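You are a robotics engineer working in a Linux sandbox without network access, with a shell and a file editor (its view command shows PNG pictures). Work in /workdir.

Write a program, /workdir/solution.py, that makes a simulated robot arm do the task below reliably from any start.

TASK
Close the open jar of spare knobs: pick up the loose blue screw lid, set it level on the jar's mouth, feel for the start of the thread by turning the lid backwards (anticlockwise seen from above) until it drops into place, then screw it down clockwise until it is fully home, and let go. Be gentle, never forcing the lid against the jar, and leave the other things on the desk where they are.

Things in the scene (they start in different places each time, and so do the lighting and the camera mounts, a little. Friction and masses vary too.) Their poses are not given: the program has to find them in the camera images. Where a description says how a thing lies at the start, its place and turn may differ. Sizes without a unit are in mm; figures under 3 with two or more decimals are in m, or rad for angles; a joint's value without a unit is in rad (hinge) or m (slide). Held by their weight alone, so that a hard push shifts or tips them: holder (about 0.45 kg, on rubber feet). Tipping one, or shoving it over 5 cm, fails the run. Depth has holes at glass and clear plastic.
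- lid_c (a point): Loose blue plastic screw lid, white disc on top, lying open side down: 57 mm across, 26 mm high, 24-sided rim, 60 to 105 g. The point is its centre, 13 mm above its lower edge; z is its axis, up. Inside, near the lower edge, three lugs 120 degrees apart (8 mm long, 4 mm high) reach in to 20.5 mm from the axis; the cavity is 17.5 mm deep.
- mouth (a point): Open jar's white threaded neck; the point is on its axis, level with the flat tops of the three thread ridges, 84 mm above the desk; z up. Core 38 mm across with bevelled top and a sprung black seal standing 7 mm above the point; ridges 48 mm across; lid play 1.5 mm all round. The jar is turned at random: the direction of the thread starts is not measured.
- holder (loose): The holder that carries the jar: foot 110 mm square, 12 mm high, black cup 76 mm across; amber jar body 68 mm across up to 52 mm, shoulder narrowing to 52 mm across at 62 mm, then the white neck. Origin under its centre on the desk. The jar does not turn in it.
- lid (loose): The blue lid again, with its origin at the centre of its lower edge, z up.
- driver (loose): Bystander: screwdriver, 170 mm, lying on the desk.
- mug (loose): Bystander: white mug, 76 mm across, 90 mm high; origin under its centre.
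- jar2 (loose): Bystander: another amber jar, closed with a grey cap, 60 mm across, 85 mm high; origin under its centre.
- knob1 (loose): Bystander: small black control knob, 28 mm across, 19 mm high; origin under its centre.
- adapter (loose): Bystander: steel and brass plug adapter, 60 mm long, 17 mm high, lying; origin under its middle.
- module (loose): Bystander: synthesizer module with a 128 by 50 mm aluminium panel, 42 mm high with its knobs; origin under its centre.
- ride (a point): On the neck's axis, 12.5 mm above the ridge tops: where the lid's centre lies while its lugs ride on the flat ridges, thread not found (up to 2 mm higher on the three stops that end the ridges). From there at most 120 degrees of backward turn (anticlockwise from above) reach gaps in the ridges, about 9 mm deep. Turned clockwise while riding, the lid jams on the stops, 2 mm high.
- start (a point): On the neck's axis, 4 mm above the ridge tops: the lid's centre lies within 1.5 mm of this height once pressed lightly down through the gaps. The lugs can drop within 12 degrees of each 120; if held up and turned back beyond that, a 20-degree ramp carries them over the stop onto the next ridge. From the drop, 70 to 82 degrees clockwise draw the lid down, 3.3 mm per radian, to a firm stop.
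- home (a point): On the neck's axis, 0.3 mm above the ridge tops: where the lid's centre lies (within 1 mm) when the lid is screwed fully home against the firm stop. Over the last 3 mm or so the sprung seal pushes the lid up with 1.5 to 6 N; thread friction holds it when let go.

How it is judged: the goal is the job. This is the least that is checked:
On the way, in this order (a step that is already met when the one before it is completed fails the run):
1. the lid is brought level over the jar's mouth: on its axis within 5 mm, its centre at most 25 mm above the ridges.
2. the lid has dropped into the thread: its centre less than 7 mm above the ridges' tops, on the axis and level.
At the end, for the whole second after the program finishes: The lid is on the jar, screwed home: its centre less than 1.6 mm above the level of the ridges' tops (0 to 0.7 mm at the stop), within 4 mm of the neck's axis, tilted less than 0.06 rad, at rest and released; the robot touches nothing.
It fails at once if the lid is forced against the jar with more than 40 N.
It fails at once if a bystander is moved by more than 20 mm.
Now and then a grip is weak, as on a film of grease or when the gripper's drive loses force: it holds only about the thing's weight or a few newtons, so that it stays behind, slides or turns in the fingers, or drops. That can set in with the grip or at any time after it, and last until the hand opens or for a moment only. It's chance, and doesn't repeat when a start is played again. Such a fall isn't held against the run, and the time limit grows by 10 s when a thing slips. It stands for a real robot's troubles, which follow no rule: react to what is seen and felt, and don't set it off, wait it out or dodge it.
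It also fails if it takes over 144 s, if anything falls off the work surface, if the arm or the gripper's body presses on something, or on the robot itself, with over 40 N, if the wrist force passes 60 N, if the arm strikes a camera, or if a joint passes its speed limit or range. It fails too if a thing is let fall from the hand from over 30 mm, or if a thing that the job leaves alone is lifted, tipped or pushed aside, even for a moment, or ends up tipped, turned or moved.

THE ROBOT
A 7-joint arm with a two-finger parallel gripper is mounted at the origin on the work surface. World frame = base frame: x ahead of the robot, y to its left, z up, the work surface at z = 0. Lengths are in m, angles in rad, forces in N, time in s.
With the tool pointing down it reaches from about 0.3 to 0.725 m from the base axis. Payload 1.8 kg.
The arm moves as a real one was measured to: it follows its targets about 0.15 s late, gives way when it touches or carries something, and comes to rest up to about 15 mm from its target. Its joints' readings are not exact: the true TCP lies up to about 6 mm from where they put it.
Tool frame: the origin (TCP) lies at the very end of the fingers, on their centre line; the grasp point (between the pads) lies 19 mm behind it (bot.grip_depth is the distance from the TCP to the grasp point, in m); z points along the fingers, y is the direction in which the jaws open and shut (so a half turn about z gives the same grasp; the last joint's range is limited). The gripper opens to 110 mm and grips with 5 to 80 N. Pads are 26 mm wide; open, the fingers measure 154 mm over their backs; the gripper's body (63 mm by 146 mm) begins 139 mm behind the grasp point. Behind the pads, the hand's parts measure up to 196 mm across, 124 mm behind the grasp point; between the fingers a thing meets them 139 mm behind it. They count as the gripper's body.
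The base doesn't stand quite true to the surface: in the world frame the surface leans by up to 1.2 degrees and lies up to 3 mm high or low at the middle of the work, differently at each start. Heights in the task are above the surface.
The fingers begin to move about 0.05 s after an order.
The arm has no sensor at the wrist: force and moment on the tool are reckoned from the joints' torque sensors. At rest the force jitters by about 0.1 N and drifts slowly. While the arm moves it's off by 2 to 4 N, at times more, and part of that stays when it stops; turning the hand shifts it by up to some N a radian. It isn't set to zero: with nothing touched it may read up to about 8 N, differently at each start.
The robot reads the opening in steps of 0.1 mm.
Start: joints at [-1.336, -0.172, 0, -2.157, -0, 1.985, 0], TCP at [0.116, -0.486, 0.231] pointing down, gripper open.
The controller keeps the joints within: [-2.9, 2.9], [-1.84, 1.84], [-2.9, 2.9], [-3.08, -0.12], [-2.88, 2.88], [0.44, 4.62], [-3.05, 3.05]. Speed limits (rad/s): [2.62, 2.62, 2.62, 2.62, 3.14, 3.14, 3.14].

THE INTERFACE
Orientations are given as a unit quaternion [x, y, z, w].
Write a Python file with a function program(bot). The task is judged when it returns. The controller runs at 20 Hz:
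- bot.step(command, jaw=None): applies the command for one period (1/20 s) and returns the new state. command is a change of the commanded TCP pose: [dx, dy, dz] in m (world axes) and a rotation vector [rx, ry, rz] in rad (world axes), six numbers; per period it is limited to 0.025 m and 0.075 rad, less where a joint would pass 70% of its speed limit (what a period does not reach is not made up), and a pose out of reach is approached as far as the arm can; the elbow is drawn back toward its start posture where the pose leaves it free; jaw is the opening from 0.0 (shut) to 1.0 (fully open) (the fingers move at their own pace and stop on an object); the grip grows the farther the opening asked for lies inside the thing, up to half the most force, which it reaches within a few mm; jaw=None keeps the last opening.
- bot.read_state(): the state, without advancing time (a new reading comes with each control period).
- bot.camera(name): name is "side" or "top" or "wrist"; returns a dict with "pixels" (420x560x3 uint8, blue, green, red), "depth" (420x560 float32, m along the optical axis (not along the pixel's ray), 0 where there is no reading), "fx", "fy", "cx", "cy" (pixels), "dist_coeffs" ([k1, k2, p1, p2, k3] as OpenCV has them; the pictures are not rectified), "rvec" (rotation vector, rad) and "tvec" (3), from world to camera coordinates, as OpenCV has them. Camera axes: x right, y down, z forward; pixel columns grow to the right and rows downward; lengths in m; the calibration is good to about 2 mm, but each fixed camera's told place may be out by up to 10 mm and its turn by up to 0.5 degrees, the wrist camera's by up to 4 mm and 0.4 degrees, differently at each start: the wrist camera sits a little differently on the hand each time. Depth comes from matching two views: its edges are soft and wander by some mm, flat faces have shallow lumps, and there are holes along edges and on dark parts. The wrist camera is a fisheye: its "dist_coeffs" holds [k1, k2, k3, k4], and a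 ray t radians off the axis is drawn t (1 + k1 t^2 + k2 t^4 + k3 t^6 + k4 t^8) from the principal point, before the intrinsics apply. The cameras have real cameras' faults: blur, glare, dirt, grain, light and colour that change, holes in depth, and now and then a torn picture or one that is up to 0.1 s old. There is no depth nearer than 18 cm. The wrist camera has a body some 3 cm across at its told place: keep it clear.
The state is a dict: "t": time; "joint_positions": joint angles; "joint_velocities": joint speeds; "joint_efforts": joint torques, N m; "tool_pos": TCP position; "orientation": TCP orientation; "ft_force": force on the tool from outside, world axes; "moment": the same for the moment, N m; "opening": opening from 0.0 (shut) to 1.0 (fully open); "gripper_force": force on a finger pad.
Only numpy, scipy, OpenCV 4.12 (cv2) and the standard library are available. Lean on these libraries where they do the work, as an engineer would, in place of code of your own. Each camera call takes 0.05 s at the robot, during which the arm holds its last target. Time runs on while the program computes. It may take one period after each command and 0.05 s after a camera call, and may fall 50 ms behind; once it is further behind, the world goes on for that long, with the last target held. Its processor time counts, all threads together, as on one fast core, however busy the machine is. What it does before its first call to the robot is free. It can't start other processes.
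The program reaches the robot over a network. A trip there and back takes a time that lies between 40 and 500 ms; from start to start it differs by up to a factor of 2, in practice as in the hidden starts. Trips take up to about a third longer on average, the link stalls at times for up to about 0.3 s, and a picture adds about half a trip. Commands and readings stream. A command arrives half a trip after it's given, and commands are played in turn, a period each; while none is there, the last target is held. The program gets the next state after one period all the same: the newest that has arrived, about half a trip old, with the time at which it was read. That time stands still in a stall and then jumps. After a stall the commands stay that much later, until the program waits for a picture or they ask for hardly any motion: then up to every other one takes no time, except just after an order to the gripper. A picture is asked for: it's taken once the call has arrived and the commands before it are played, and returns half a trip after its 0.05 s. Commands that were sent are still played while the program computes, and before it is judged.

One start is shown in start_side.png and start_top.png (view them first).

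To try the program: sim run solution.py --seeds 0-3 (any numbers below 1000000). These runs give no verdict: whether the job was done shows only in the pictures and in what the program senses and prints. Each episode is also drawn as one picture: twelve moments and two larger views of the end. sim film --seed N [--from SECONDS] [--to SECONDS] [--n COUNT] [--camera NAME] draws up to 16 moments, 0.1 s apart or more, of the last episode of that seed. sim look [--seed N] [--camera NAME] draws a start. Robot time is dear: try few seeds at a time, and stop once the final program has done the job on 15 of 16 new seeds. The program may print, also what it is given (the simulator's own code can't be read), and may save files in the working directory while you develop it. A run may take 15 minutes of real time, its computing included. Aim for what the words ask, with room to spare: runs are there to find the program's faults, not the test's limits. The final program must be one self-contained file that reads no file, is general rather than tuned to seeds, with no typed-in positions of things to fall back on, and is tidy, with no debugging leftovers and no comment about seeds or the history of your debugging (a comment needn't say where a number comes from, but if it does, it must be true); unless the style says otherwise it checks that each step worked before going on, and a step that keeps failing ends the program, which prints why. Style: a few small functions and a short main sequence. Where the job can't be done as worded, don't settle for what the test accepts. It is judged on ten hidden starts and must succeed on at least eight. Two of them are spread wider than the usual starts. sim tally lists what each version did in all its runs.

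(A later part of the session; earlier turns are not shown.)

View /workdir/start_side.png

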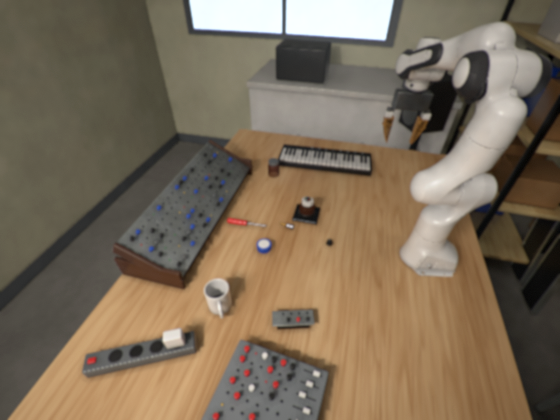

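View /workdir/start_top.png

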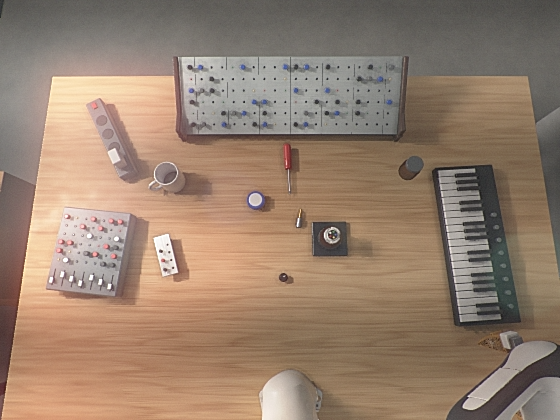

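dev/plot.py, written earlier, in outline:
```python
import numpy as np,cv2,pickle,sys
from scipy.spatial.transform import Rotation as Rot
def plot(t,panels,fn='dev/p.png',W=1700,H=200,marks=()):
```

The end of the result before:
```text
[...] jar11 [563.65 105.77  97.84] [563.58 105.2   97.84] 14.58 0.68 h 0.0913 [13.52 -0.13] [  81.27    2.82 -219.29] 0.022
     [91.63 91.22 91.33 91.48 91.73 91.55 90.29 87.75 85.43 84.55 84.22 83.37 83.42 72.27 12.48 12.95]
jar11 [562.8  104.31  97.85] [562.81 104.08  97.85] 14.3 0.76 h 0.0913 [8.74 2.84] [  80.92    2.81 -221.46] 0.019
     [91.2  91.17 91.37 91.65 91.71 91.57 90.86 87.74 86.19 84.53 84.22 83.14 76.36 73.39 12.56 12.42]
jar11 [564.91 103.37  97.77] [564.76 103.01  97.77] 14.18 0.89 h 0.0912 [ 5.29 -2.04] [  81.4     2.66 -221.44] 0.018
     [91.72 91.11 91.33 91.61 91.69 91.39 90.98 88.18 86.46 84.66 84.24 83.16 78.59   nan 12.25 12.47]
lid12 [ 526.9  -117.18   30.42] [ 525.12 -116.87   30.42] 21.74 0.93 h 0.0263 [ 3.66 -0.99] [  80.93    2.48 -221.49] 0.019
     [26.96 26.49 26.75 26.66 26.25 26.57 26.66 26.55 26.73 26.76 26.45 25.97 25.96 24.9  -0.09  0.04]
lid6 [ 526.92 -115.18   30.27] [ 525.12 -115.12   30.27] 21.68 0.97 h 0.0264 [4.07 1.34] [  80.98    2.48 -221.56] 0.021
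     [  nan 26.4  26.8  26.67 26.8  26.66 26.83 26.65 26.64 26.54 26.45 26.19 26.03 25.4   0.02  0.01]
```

```bash
cd /workdir; cat > dev/e2.py <<'E'
import cv2
import numpy as np
from scipy import ndimage
from scipy.optimize import least_squares
from scipy.spatial.transform import Rotation as Rot
E
sed -n '6,$p' dev/base.py >> dev/e2.py; cat >> dev/e2.py <<'E'

import pickle,os
np.set_printoptions(precision=2,suppress=True,linewidth=200)
U=np.array([0,0,1.])
def edge(view,c,radius,sign,span=.004):
    ang=np.linspace(0,2*np.pi,72,endpoint=False); d=np.c_[np.cos(ang),np.sin(ang),0*ang]
    red=cv2.GaussianBlur(view.bgr[...,1:].mean(2).astype(np.float32),(0,0),.8)
    for sp in (span,.002):
        r=radius+np.arange(-sp,sp,.0002)
        px=view.project(c+d[:,None]*r[:,None]).astype(np.float32)
        g=sign*np.gradient(cv2.remap(red,px[...,0],px[...,1],cv2.INTER_CUBIC),axis=1)
        e=r[g.argmax(1)]
        A=np.c_[d[:,:2],np.ones(72)]
        f=least_squares(lambda x:A@x-e,[0,0,np.median(e)],loss='cauchy',f_scale=.0003,x_scale=1e-3)
        c=c+[*f.x[:2],0]
    return c,f.x[2],np.mean(abs(f.fun)<.0005)
class Arm:
    def __init__(s,bot):
        s.bot=bot; s.s=bot.read_state(); s.cp=np.array(s.s['tool_pos']); s.cR=Rot.from_quat(s.s['orientation']); s.log=[]; s.tag=''; s.shots=[]
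        s.p,s.R=s.cp,s.cR; s.tp=np.zeros(3); s.tr=np.zeros(3); s.hist=[(s.p,s.R)]*14
    def step(s,p,R,jaw=None,gp=0,gr=0):
        s.p,s.R=np.array(p),R; s.hist=s.hist[1:]+[(s.p,R)]
        po,Ro=s.hist[0]
        s.tp=s.tp+.05*np.array(gp)*(po-s.s['tool_pos']); s.tr=s.tr+.05*np.array(gr)*(Ro*Rot.from_quat(s.s['orientation']).inv()).as_rotvec()
        cp=s.p+s.tp; cR=Rot.from_rotvec(s.tr)*R
        s.s=s.bot.step(np.r_[cp-s.cp,(cR*s.cR.inv()).as_rotvec()],jaw); s.cp,s.cR=cp,cR
        s.log.append(dict(s.s,cp=cp,cq=cR.as_quat(),tag=s.tag,gp=s.p,gq=R.as_quat()))
    def move(s,p,R,v=.25,w=.9,**k):
        p0,R0=s.p,s.R; d=np.array(p)-p0; r=(R*R0.inv()).as_rotvec()
        n=int(max(np.linalg.norm(d)/v,np.linalg.norm(r)/w)*20*1.57)+3
        for i in range(1,n+1):
            a=.5-.5*np.cos(np.pi*i/n); s.step(p0+a*d,Rot.from_rotvec(a*r)*R0,**k)
    def wait(s,t,**k):
        for i in range(int(t*20)): s.step(s.p,s.R,**k)
    def snap(s,tag):
        c=s.bot.camera('wrist'); s.wait(.05); s.shots.append(dict(c,tag=tag,s=s.s)); return View(c)
def locate(v,c,top,rad,sign):
    pts,col=v.cloud(2); r=np.linalg.norm(pts[:,:2]-c[:2],axis=1)
    pl=fit_plane(pts[(pts[:,2]<.03)&(r<.2)][::3],(.02,.006,.003,.002)); h=pts[:,2]-pts[:,:2]@pl[:2]-pl[2]
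    near=(r<.05)&(h>.02)
    if top is None: top=np.median(h[(r<.015)])
    m=near&(abs(h-top)<.0035)
    c0=np.r_[pts[m,:2].mean(0),np.median(pts[m,2])]
    c1,rad,q=edge(v,c0,rad,sign)
    n=fit_plane(pts[m&(np.linalg.norm(pts[:,:2]-c1[:2],axis=1)<.024)],(.003,.002))
    print('   loc',c1*1e3,rad*1e3,q,'h',np.median(h[m])*1e3,'desk',pl[:2]*1e3,'top',n[:2]*1e3)
    return c1,pl
def program(bot):
    a=Arm(bot)
    try: run(a,bot)
    finally:
        i=0
        while os.path.exists(f'/workdir/dev/e2_{i}.pkl'): i+=1
        pickle.dump(dict(shots=a.shots,log=a.log),open(f'/workdir/dev/e2_{i}.pkl','wb')); print('file',i)
def run(a,bot):
    v=a.snap('start'); Rt=Rot.from_quat(a.s['orientation']).as_matrix(); mR=Rt.T@v.R; mp=Rt.T@(v.p-a.s['tool_pos'])
    def tool(v): R=v.R@mR.T; return v.p-R@mp,R
    plane,o=survey(View(bot.camera('top')))
    lid=max(o['lid'],key=lambda c:c['blue']-abs(c['d'][1]-c['d'][0])*20)['c']; jar=max(o['jar'],key=lambda c:c['foot'])['c']
    tilt=Rot.identity()
    def down(yaw): return tilt*Rot.from_euler('z',yaw)*Rot.from_euler('x',np.pi)
    z=lambda c:plane@np.r_[c,1]
    J=np.r_[jar,z(jar)]; L=np.r_[lid,z(lid)]
    yj=np.arctan2(jar[1],jar[0]); A=[];b=[];bn=[]
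    for q in (-1.,1.,0)[:2] if 0 else (1.,-.2,-1.4):
        a.tag='jar';a.move(J+U*.135,down(yj-q),w=1.3); a.wait(.4); v=a.snap('jar'); c,pl=locate(v,J,.0914,.015,1)
        R=tool(v)[1]; A.append(np.c_[np.eye(2),R[:2,:2]]); b.append(c[:2]); bn.append(pl[:2]); zs=c[2]
    A=np.vstack(A); x=np.linalg.lstsq(A,np.concatenate(b),rcond=None)[0]; xn=np.linalg.lstsq(A,np.concatenate(bn),rcond=None)[0]
    print('jar',x*1e3,'res',(A@x-np.concatenate(b))*1e3,'n',xn*1e3)
    N=np.r_[-xn[:2],1];N/=np.linalg.norm(N); tilt=Rot.align_vectors([N],[U])[0]
    M=np.r_[x[:2],zs]-N*.0074; delta=np.r_[x[2:],0]
    def lid_at(c,top=None):
        v=a.snap('lid'); c,pl=locate(v,c,top,.0217,-1); p,R=tool(v); c=c-R@delta-N*.0133; 
        print('   lid in tool',R.T@(c-p)*1e3,'rel mouth',tilt.inv().apply(c-M)*1e3); return c,R.T@(c-p)
    yl=np.arctan2(lid[1],lid[0])
    a.tag='lid';a.move(L+U*.13,down(yl));a.move(L+U*.06,down(yl),v=.1,jaw=.8); a.wait(.6); a.wait(1.2,gp=1,gr=1); c,_=lid_at(L,.0263)
    a.tag='down';a.move(c+N*.03,a.R,v=.05); a.wait(.3); a.move(c-N*.006,a.R,v=.03,gp=[1,1,0],gr=1); a.wait(1.5,gp=1,gr=.5)
    lid_at(c,.0263)
    a.tag='grip';a.wait(1.2,jaw=.42); lid_at(c,.0263)
    a.tag='lift';a.move(a.p+U*.125,a.R,v=.12)
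    a.tag='carry';a.move(M+N*.05,down(yj-1.),v=.18); a.wait(.6); a.wait(1,gp=1,gr=1)
    c,held=lid_at(a.s['tool_pos'])
    at=lambda h,yaw:(M+N*h-down(yaw).apply(held),down(yaw))
    yaw=yj-1
    a.tag='near';a.move(*at(.026,yaw),v=.015,gp=[1,1,.3],gr=1); a.wait(1.,gp=1,gr=.5); lid_at(a.s['tool_pos'])
    H=lambda:(a.s['tool_pos']+Rot.from_quat(a.s['orientation']).apply(held)-M)@N
    a.tag='seat';h=.026; f0=np.mean([l['ft_force'][2] for l in a.log[-10:]])
    F=lambda:np.mean([l['ft_force'][2] for l in a.log[-4:]])-f0
    while h>-.002 and F()<6:
        h-=.005*.05; a.step(*at(h,yaw),gp=np.array([.7,.7,0])*(h>.016))
    a.wait(1); print('seated',h,H(),F()); lid_at(a.s['tool_pos'])
    a.tag='back';y0=yaw
    while yaw-y0<2.6 and H()>.008:
        yaw+=.2*.05; h+=np.clip((F()-6)*.0006,-.004,.004)*.05; a.step(*at(h,yaw))
    print('drop',np.degrees(yaw-y0),H(),F())
    a.tag='sink'
    for i in range(40):
        h+=np.clip((F()-6)*.001,-.004,.004)*.05; a.step(*at(h,yaw))
    print('sunk',H(),F()); lid_at(a.s['tool_pos'])
    a.tag='screw';y0=yaw
    while y0-yaw<np.radians(98):
        yaw-=.2*.05; h+=-.0033*.01+np.clip((F()-4)*.0005,-.004,.004)*.05; a.step(*at(h,yaw))
        if y0-yaw>1.2 and np.mean([l['moment'][2] for l in a.log[-3:]])-np.mean([l['moment'][2] for l in a.log[-50:-30]])>.8: break
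    a.wait(1);print('screwed',np.degrees(y0-yaw),H(),F()); lid_at(a.s['tool_pos'])
    a.tag='open';a.wait(1,jaw=.8); lid_at(a.s['tool_pos']); a.move(a.p+U*.05,a.R,v=.05); a.wait(.5);lid_at(M)
E
sim run dev/e2.py --seeds 0-1
```

```text
seed 0: ran (70.46 s, 0.12 s of it while the program computed)
  peaks (forces smoothed over 0.04 s; joint_speed as a share of its limit): {'wrist_N': 9.51, 'joint_speed': 0.38}
  printed:
       loc [563.13 104.61  97.98] 14.423545322770961 0.7222222222222222 h 91.32114202849675 desk [12.41  2.17] top [13.86 -7.79]
       loc [562.98 103.08  97.79] 14.234136446922156 0.8888888888888888 h 91.15743201427247 desk [7.77 2.61] top [13.71  5.32]
       loc [564.77 102.44  97.82] 14.181780680897804 0.9027777777777778 h 91.18154437860515 desk [ 5.29 -2.  ] top [2.55 3.03]
    jar [564.34 103.88  -1.46   0.34] res [-0.05  0.07  0.13 -0.05 -0.08 -0.02] n [ 9.75 -1.34 -0.57 -4.41]
       loc [ 525.15 -114.98   30.3 ] 21.688801097839395 0.9722222222222222 h 26.344570028469903 desk [3.88 1.56] top [2.06 2.84]
       lid in tool [-0.23  3.09 44.5 ] rel mouth [ -38.35 -218.72  -73.33]
       loc [ 525.16 -113.87   30.09] 21.623410752075788 1.0 h 26.359825156956436 desk [4.42 3.51] top [4.34 5.28]
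       lid in tool [-0.43 -0.72 -6.42] rel mouth [ -38.34 -217.63  -73.54]
       loc [ 525.01 -114.67   30.12] 21.625457986592405 0.9861111111111112 h 26.398882332749334 desk [4.54 3.73] top [4.18 1.63]
       lid in tool [-0.4   0.13 -6.48] rel mouth [ -38.49 -218.44  -73.51]
       loc [562.67 106.24 159.62] 21.661165691377747 0.9722222222222222 h 153.01772716014983 desk [11.96  1.24] top [11.64 10.42]
       lid in tool [-0.45  0.4  -6.42] rel mouth [ 0.18  1.45 55.92]
       loc [564.99 104.85 128.59] 21.656318997099042 0.9583333333333334 h 122.06286179526144 desk [11.88  1.78] top [ 4.44 -0.46]
       lid in tool [-0.51  0.31 -6.47] rel mouth [ 2.19  0.11 24.87]
    seated 0.002749999999999978 0.012384353571888208 9.517234291821486
       loc [562.41 104.38 116.22] 21.69404100763496 1.0 h 109.9345606683598 desk [11.42  2.16] top [ 3.5 12.3]
       lid in tool [-0.45  0.3  -6.56] rel mouth [-0.5  -0.35 12.53]
    drop 47.55549699585837 0.007052246826406132 -0.4726240555475467
    sunk 0.005363499825892138 2.447479749251591
       loc [561.56 105.09 107.89] 21.689634136016988 1.0 h 101.4967085701454 desk [8.66 3.29] top [ 9.37 -4.69]
       lid in tool [-0.46  0.09 -6.46] rel mouth [-1.21  1.5   4.21]
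    screwed 98.54874076250168 0.00020591167680483532 5.492094706426658
       loc [563.75 104.66 104.  ] 21.659143740418482 1.0 h 97.66353774693243 desk [12.94 -0.9 ] top [20.24  3.36]
       lid in tool [-0.4   0.47 -6.52] rel mouth [-0.34 -0.71  0.31]
       loc [563.93 105.03 104.7 ] 21.70628414007741 1.0 h 98.29105136919038 desk [13.28 -0.79] top [14.61  1.38]
       lid in tool [ -1.8   -0.41 -13.35] rel mouth [-0.18 -0.34  1.  ]
       loc [564.57 103.98 104.8 ] 21.653599581897225 0.9861111111111112 h 98.30438035228508 desk [13.49 -2.07] top [10.32 -1.6 ]
       lid in tool [ 1.78 10.41 31.52] rel mouth [ 0.45 -1.39  1.09]
    file 0
seed 1: ran (69.63 s)
  peaks (forces smoothed over 0.04 s; joint_speed as a share of its limit): {'wrist_N': 11.21, 'joint_speed': 0.38}
  printed:
       loc [ 585.81 -178.01   92.86] 14.81506005683883 0.7916666666666666 h 91.31740716748708 desk [-12.49 -15.67] top [ -0.73 -13.69]
       loc [ 582.5  -176.71   92.69] 14.836917093898405 0.5555555555555556 h 91.2407436282472 desk [-13.48 -16.29] top [ 6.2  -0.12]
       loc [ 580.21 -179.1    92.84] 14.871935394286666 0.7222222222222222 h 91.35828319998274 desk [-13.65 -17.17] top [-13.4 -19.8]
    jar [ 583.19 -179.7    -0.84   -2.96] res [-0.07  0.02  0.11  0.03 -0.05 -0.05] n [-12.75 -16.72  -0.82  -0.51]
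       loc [609.32 238.62  26.87] 21.73393489770678 0.9722222222222222 h 26.38852512616488 desk [ -4.74 -10.35] top [ -4.33 -11.93]
       lid in tool [ 6.58 17.14 34.02] rel mouth [ 28.85 416.96 -64.53]
       loc [608.56 239.19  26.59] 21.705007607011865 1.0 h 26.403464198581474 desk [-5.42 -9.9 ] top [ -6.43 -11.52]
       lid in tool [-1.3  -0.88 -5.1 ] rel mouth [ 28.08 417.54 -64.82]
       loc [608.88 238.43  26.55] 21.664582899232133 1.0 h 26.41513887596864 desk [ -5.7  -10.27] top [ -7.02 -14.12]
       lid in tool [-1.21  0.02 -5.25] rel mouth [ 28.4  416.77 -64.87]
       loc [ 586.97 -171.62  152.59] 21.546096713759418 0.7361111111111112 h 151.6373633707142 desk [-14.42 -17.59] top [-16.24  -7.  ]
       lid in tool [-1.08 -0.14 -5.27] rel mouth [ 0.44  5.41 54.  ]
       loc [ 586.11 -177.35  125.39] 21.410837311411253 0.8055555555555556 h 124.25384396614447 desk [-13.8  -16.64] top [-15.46 -22.29]
       lid in tool [-1.22 -0.1  -5.35] rel mouth [-0.08  0.14 26.71]
    seated 0.0029999999999999784 0.012979226626985113 9.195695795757139
       loc [ 585.97 -177.91  111.8 ] 21.553879339787912 0.7638888888888888 h 110.9599872619272 desk [-13.93 -16.32] top [-18.92  -9.37]
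       lid in tool [-1.2  -0.11 -5.41] rel mouth [-0.05 -0.19 13.12]
    drop 95.68395178684756 0.0068251323250667975 1.6269663352458255
    sunk 0.003740798828314032 2.490686793032083
       loc [ 581.55 -176.21  102.41] 21.71824914245366 0.9583333333333334 h 101.4595664614753 desk [-14.48 -16.62] top [-11.85 -21.73]
       lid in tool [-1.01 -0.17 -5.29] rel mouth [0.05 0.86 3.71]
    screwed 98.54874076250168 -0.0005355174437186207 3.782395645513334
       loc [ 586.4  -178.41   98.2 ] 21.51834249733416 0.8055555555555556 h 97.28570482243565 desk [-13.64 -15.97] top [-16.87 -18.2 ]
       lid in tool [-1.4  -0.16 -5.34] rel mouth [ 0.53 -0.42 -0.47]
       loc [ 586.61 -178.37   99.42] 21.54884108856257 1.0 h 98.37367357324058 desk [-13.47 -15.89] top [-13.37 -16.92]
       lid in tool [ -2.29  -1.22 -13.99] rel mouth [ 0.68 -0.32  0.76]
       loc [ 586.67 -179.29   99.61] 21.512027382483318 1.0 h 98.35076749233122 desk [-13.49 -16.45] top [-16.24 -18.35]
       lid in tool [-7.07  8.52 31.24] rel mouth [ 0.73 -1.24  0.85]
    file 1
seed 0 drawn, picture: /workdir/pics/film_8_0.png
seed 1 drawn, picture: /workdir/pics/film_8_1.png
2 run
```

```bash
cd /workdir; python3 - <<'E'
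import sys,pickle; sys.path.insert(0,'dev')
from plot import *
for i in (0,1):
    d=pickle.load(open(f'dev/e2_{i}.pkl','rb')); show([l for l in d['log'] if l['tag'] in('seat','back','sink','screw','open')][:-30],fn=f'dev/p{i}.png')
d=pickle.load(open(f'dev/e2_0.pkl','rb'))
S=[s['pixels'] for s in d['shots'][-9:]]
cv2.imwrite('dev/o.png',np.vstack([np.hstack(S[k:k+3]) for k in (0,3,6)]))
E
```

View /workdir/dev/p0.png

View /workdir/dev/p1.png

View /workdir/dev/o.png

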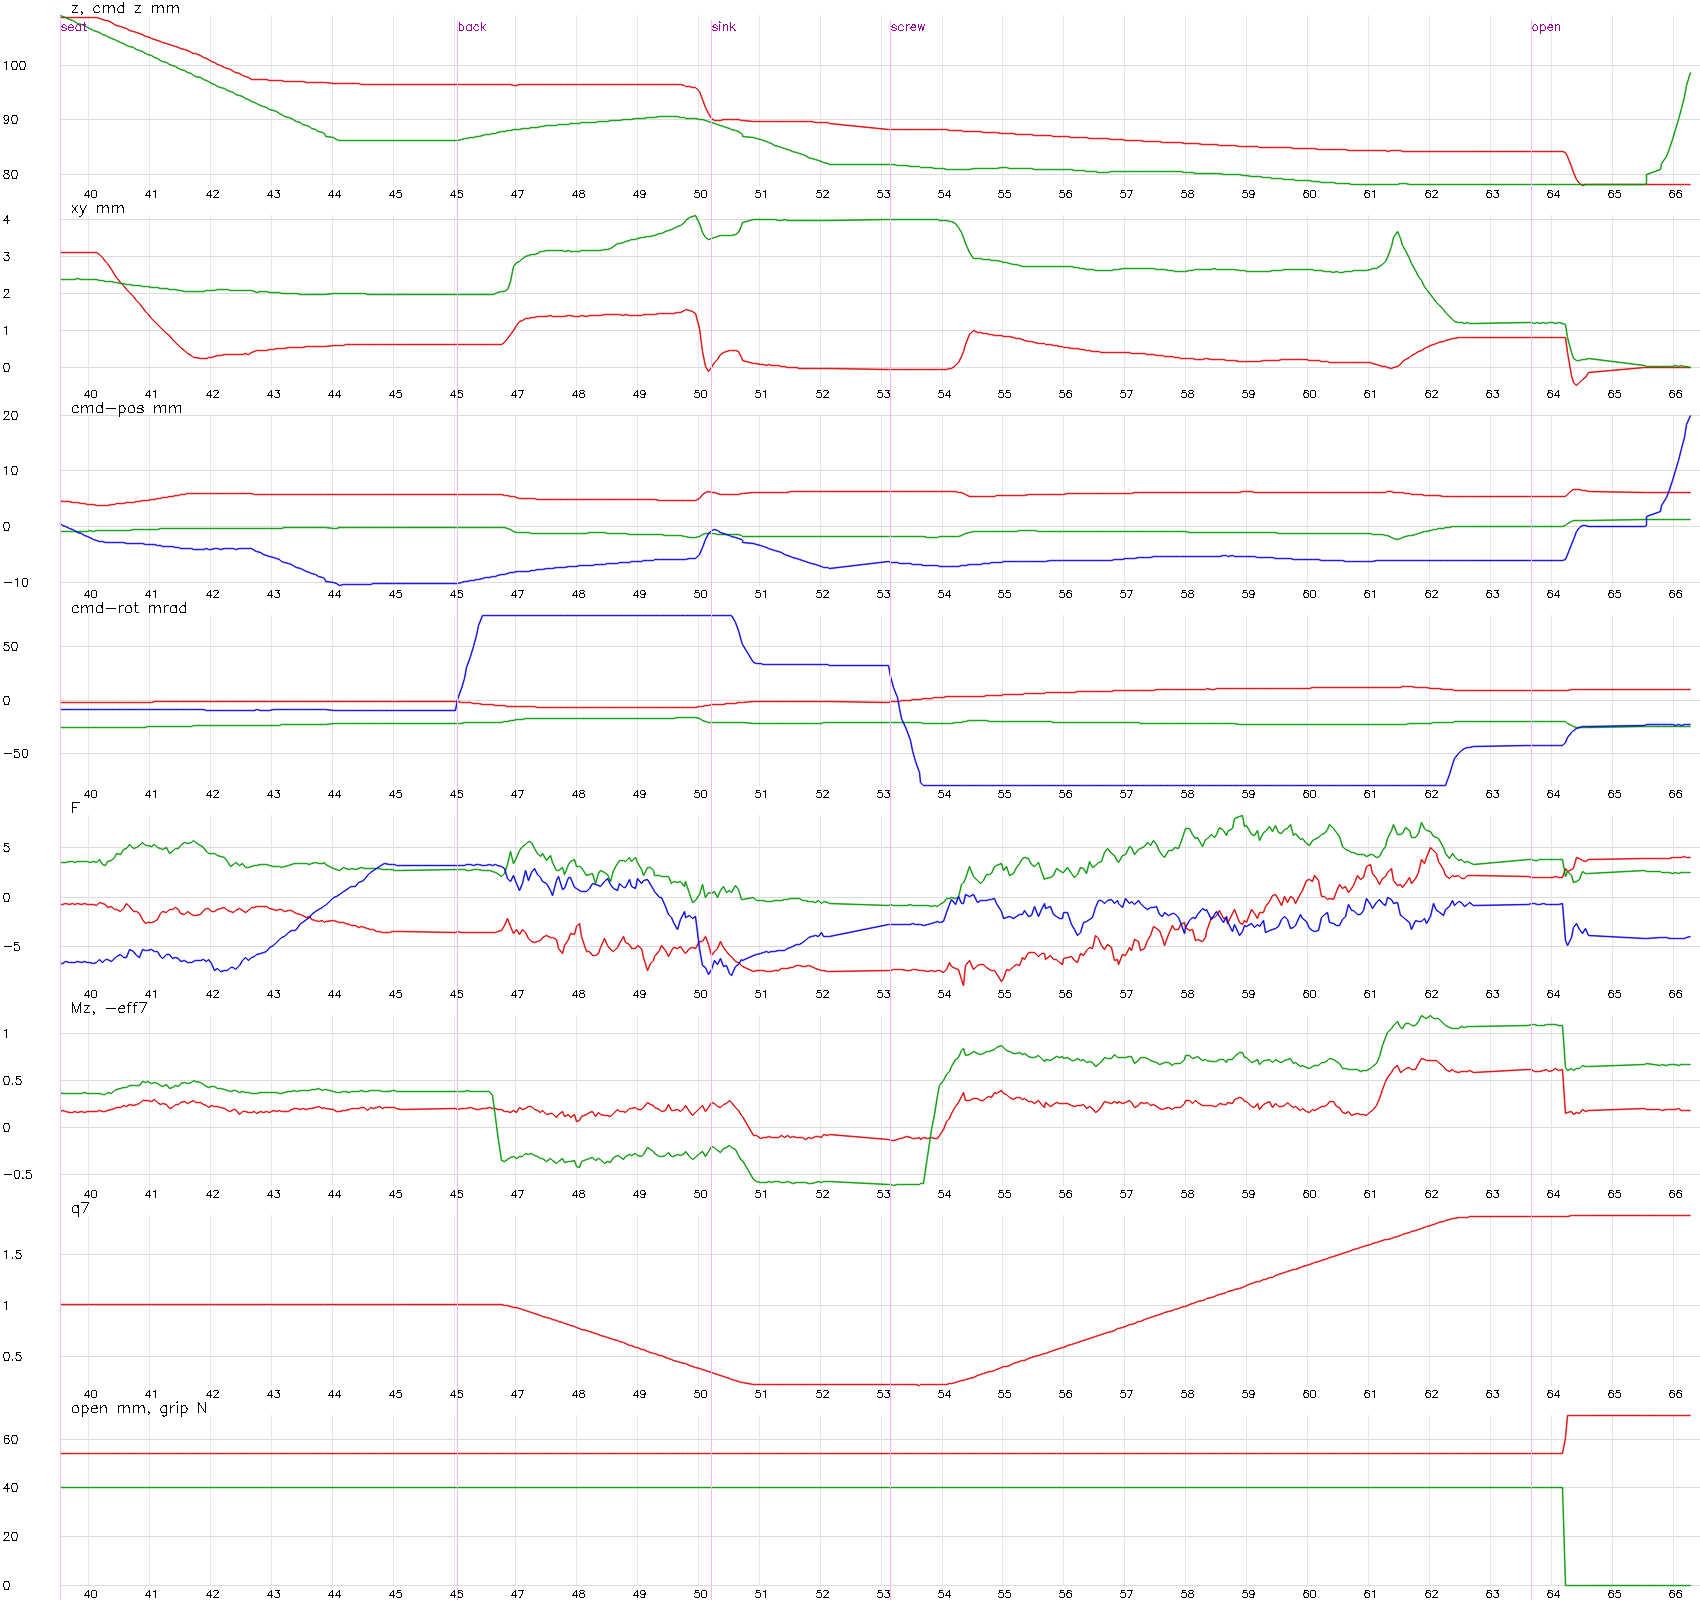

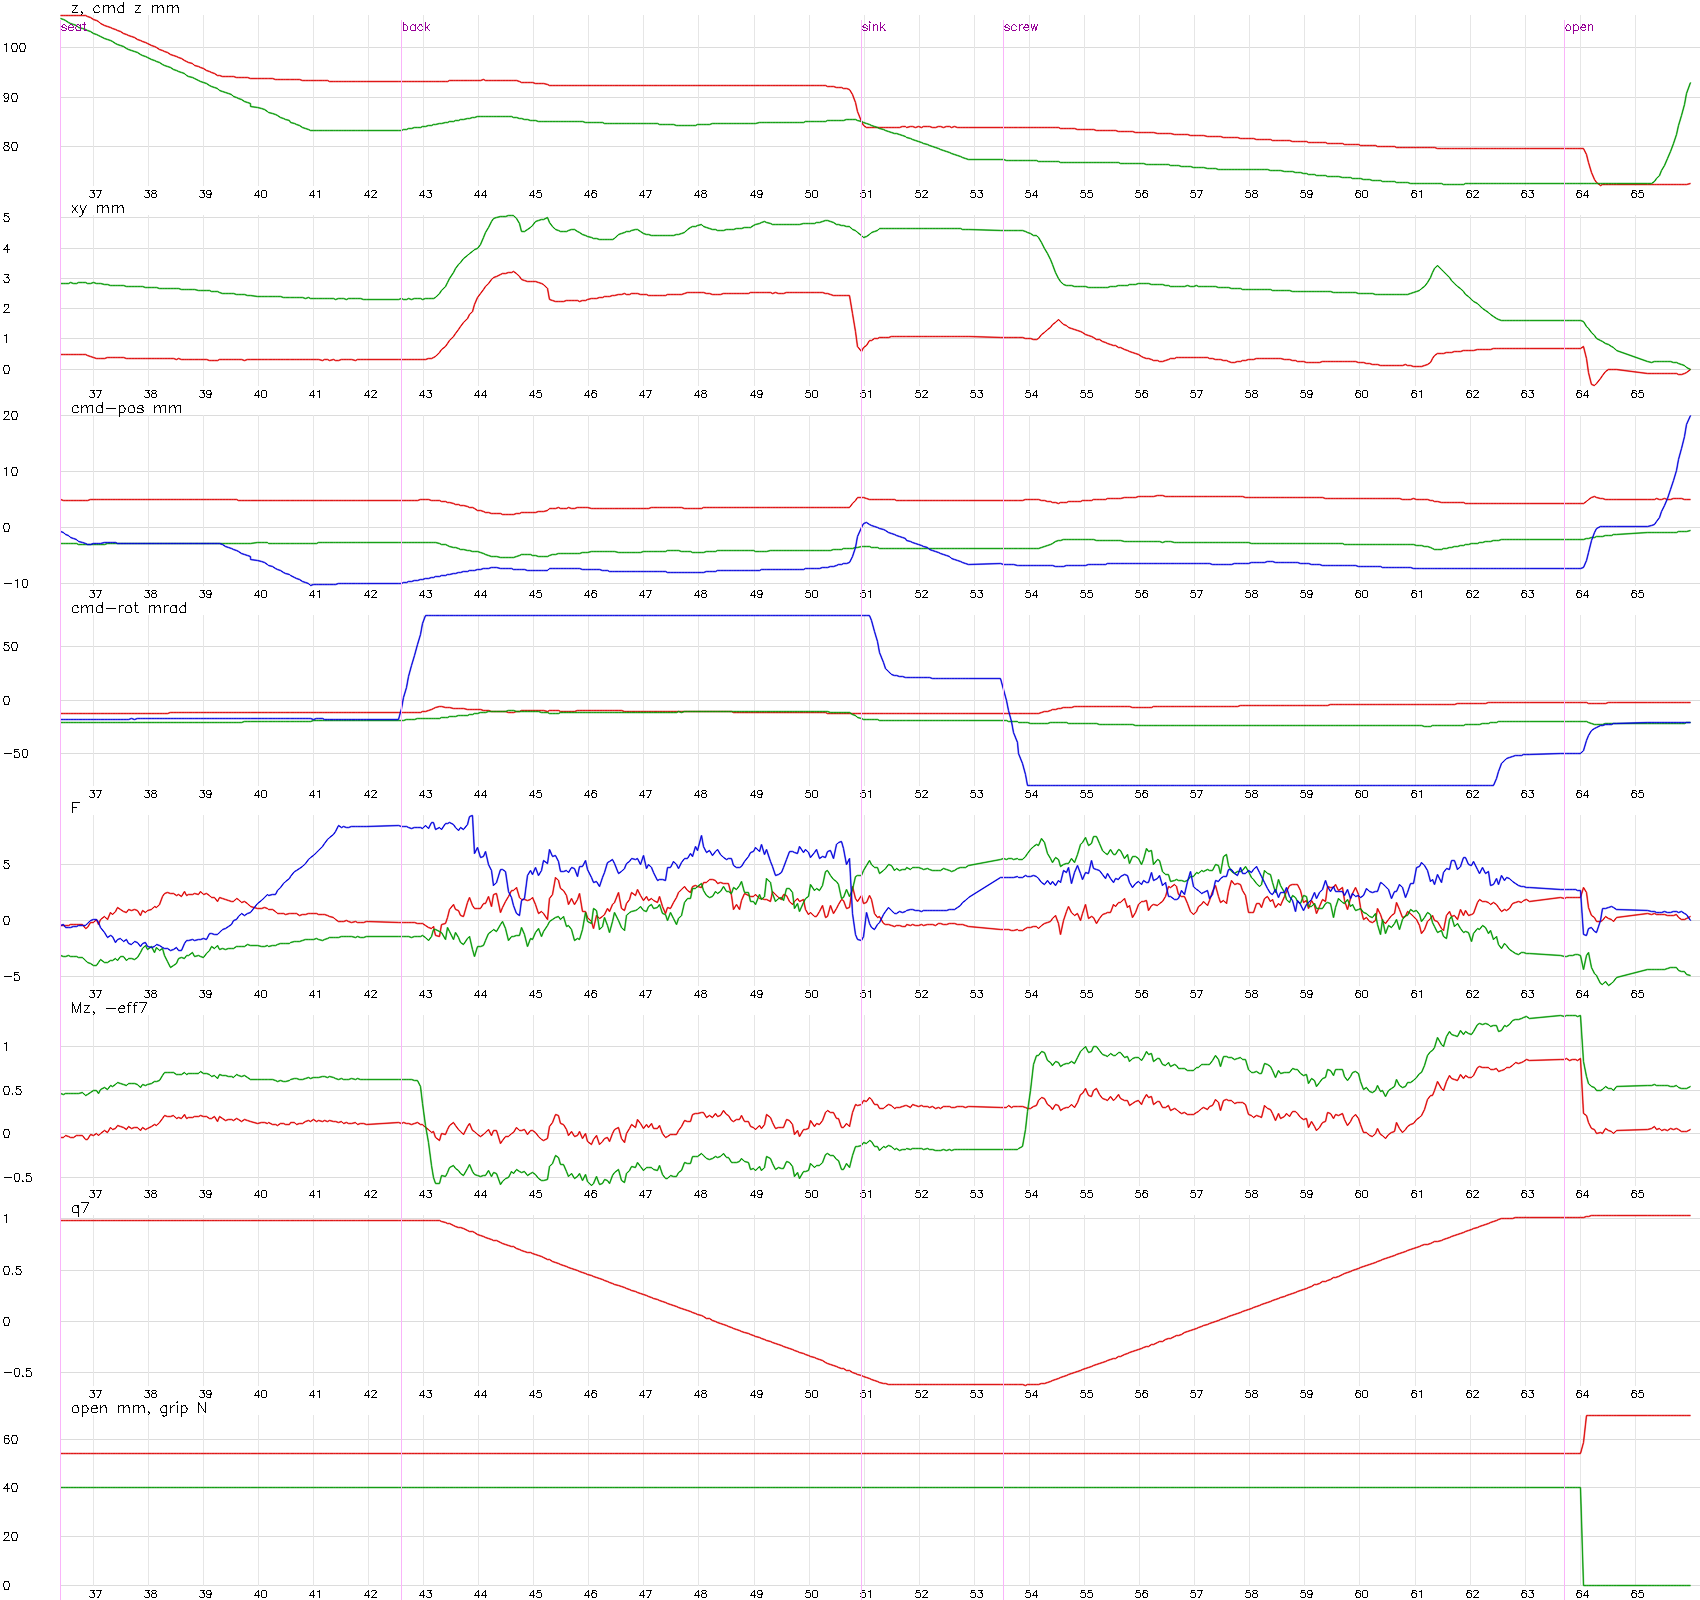

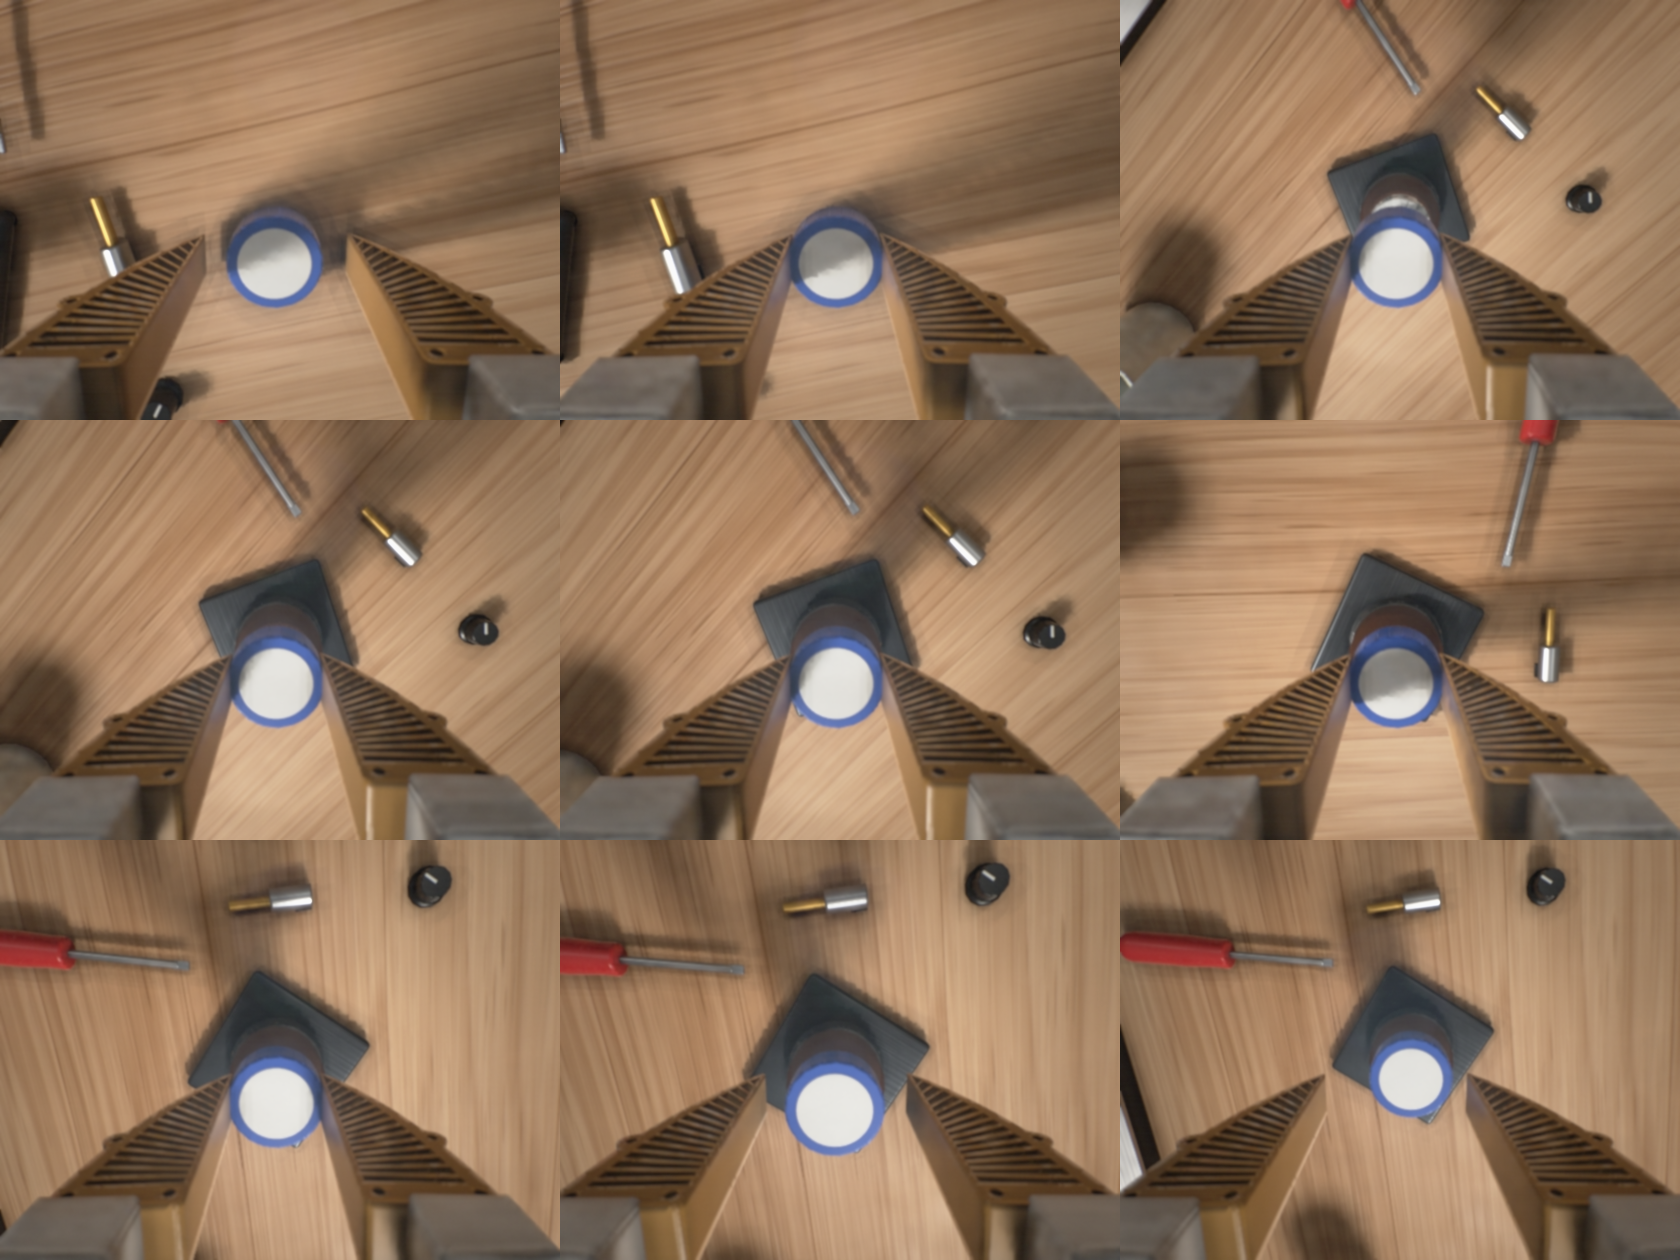

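```bash
cd /workdir; python3 - <<'E'
import sys,pickle; sys.path.insert(0,'dev')
from plot import *
np.set_printoptions(precision=4,suppress=True,linewidth=200)
P=[]
for f in ('e1_0','e1_1','e2_0','e2_1'):
    L=pickle.load(open(f'dev/{f}.pkl','rb'))['log']
    g=lambda k:np.array([l[k] for l in L]); R=Rot.from_quat(g('orientation')); F=R.inv().apply(g('ft_force')); M=R.inv().apply(g('moment'))
    free=np.isin(g('tag'),['jar','turn','lid'])
    for nm,X in (('Ft',F),('Ft,Mt',np.c_[F,M[:,:2]]),('Fw',g('ft_force'))):
        A=np.c_[X,np.ones(len(X))]; x=np.linalg.lstsq(A[free],M[free,2],rcond=None)[0]; print(f,nm,x,(A@x-M[:,2])[free].std(),M[free,2].std())
        if f[1]=='2' and nm!='Fw': P.append((f+nm,np.c_[M[:,2],M[:,2]-A@x][-1000:]))
plot(np.arange(1000)/20,P)
E
```

View /workdir/dev/p.png

```text
e1_0 Ft [-0.0256  0.0803  0.002   0.0006] 0.015400184358976918 0.17578661075420937
e1_0 Ft,Mt [-0.0271  0.082   0.0022  0.1064  0.0293 -0.0025] 0.014811934491872953 0.17578661075420937
e1_0 Fw [ 0.0104 -0.0394 -0.0072 -0.1978] 0.07597145471661407 0.17578661075420937
e1_1 Ft [ 0.0504  0.0116 -0.0003  0.0116] 0.012330233181091138 0.1478033471629061
e1_1 Ft,Mt [0.0432 0.0246 0.0034 0.078  0.0382 0.0059] 0.011821722125489896 0.1478033471629061
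e1_1 Fw [ 0.0065  0.0238  0.0164 -0.1558] 0.057163982703530083 0.1478033471629061
e2_0 Ft [0.0501 0.013  0.0007 0.0025] 0.011402741193074056 0.12913829221060044
e2_0 Ft,Mt [0.0467 0.0271 0.0049 0.0843 0.0197 0.0002] 0.01126921703786424 0.12913829221060044
e2_0 Fw [ 0.0061  0.0232  0.0141 -0.1644] 0.05077905357231762 0.12913829221060044
e2_1 Ft [-0.0249  0.08    0.0016 -0.0015] 0.018406139283729254 0.1676034349777776
e2_1 Ft,Mt [-0.0226  0.09   -0.0056  0.4042  0.0365 -0.0222] 0.015334215785967288 0.1676034349777776
e2_1 Fw [-0.0013 -0.0425  0.006  -0.1595] 0.06399999838461712 0.1676034349777776
```

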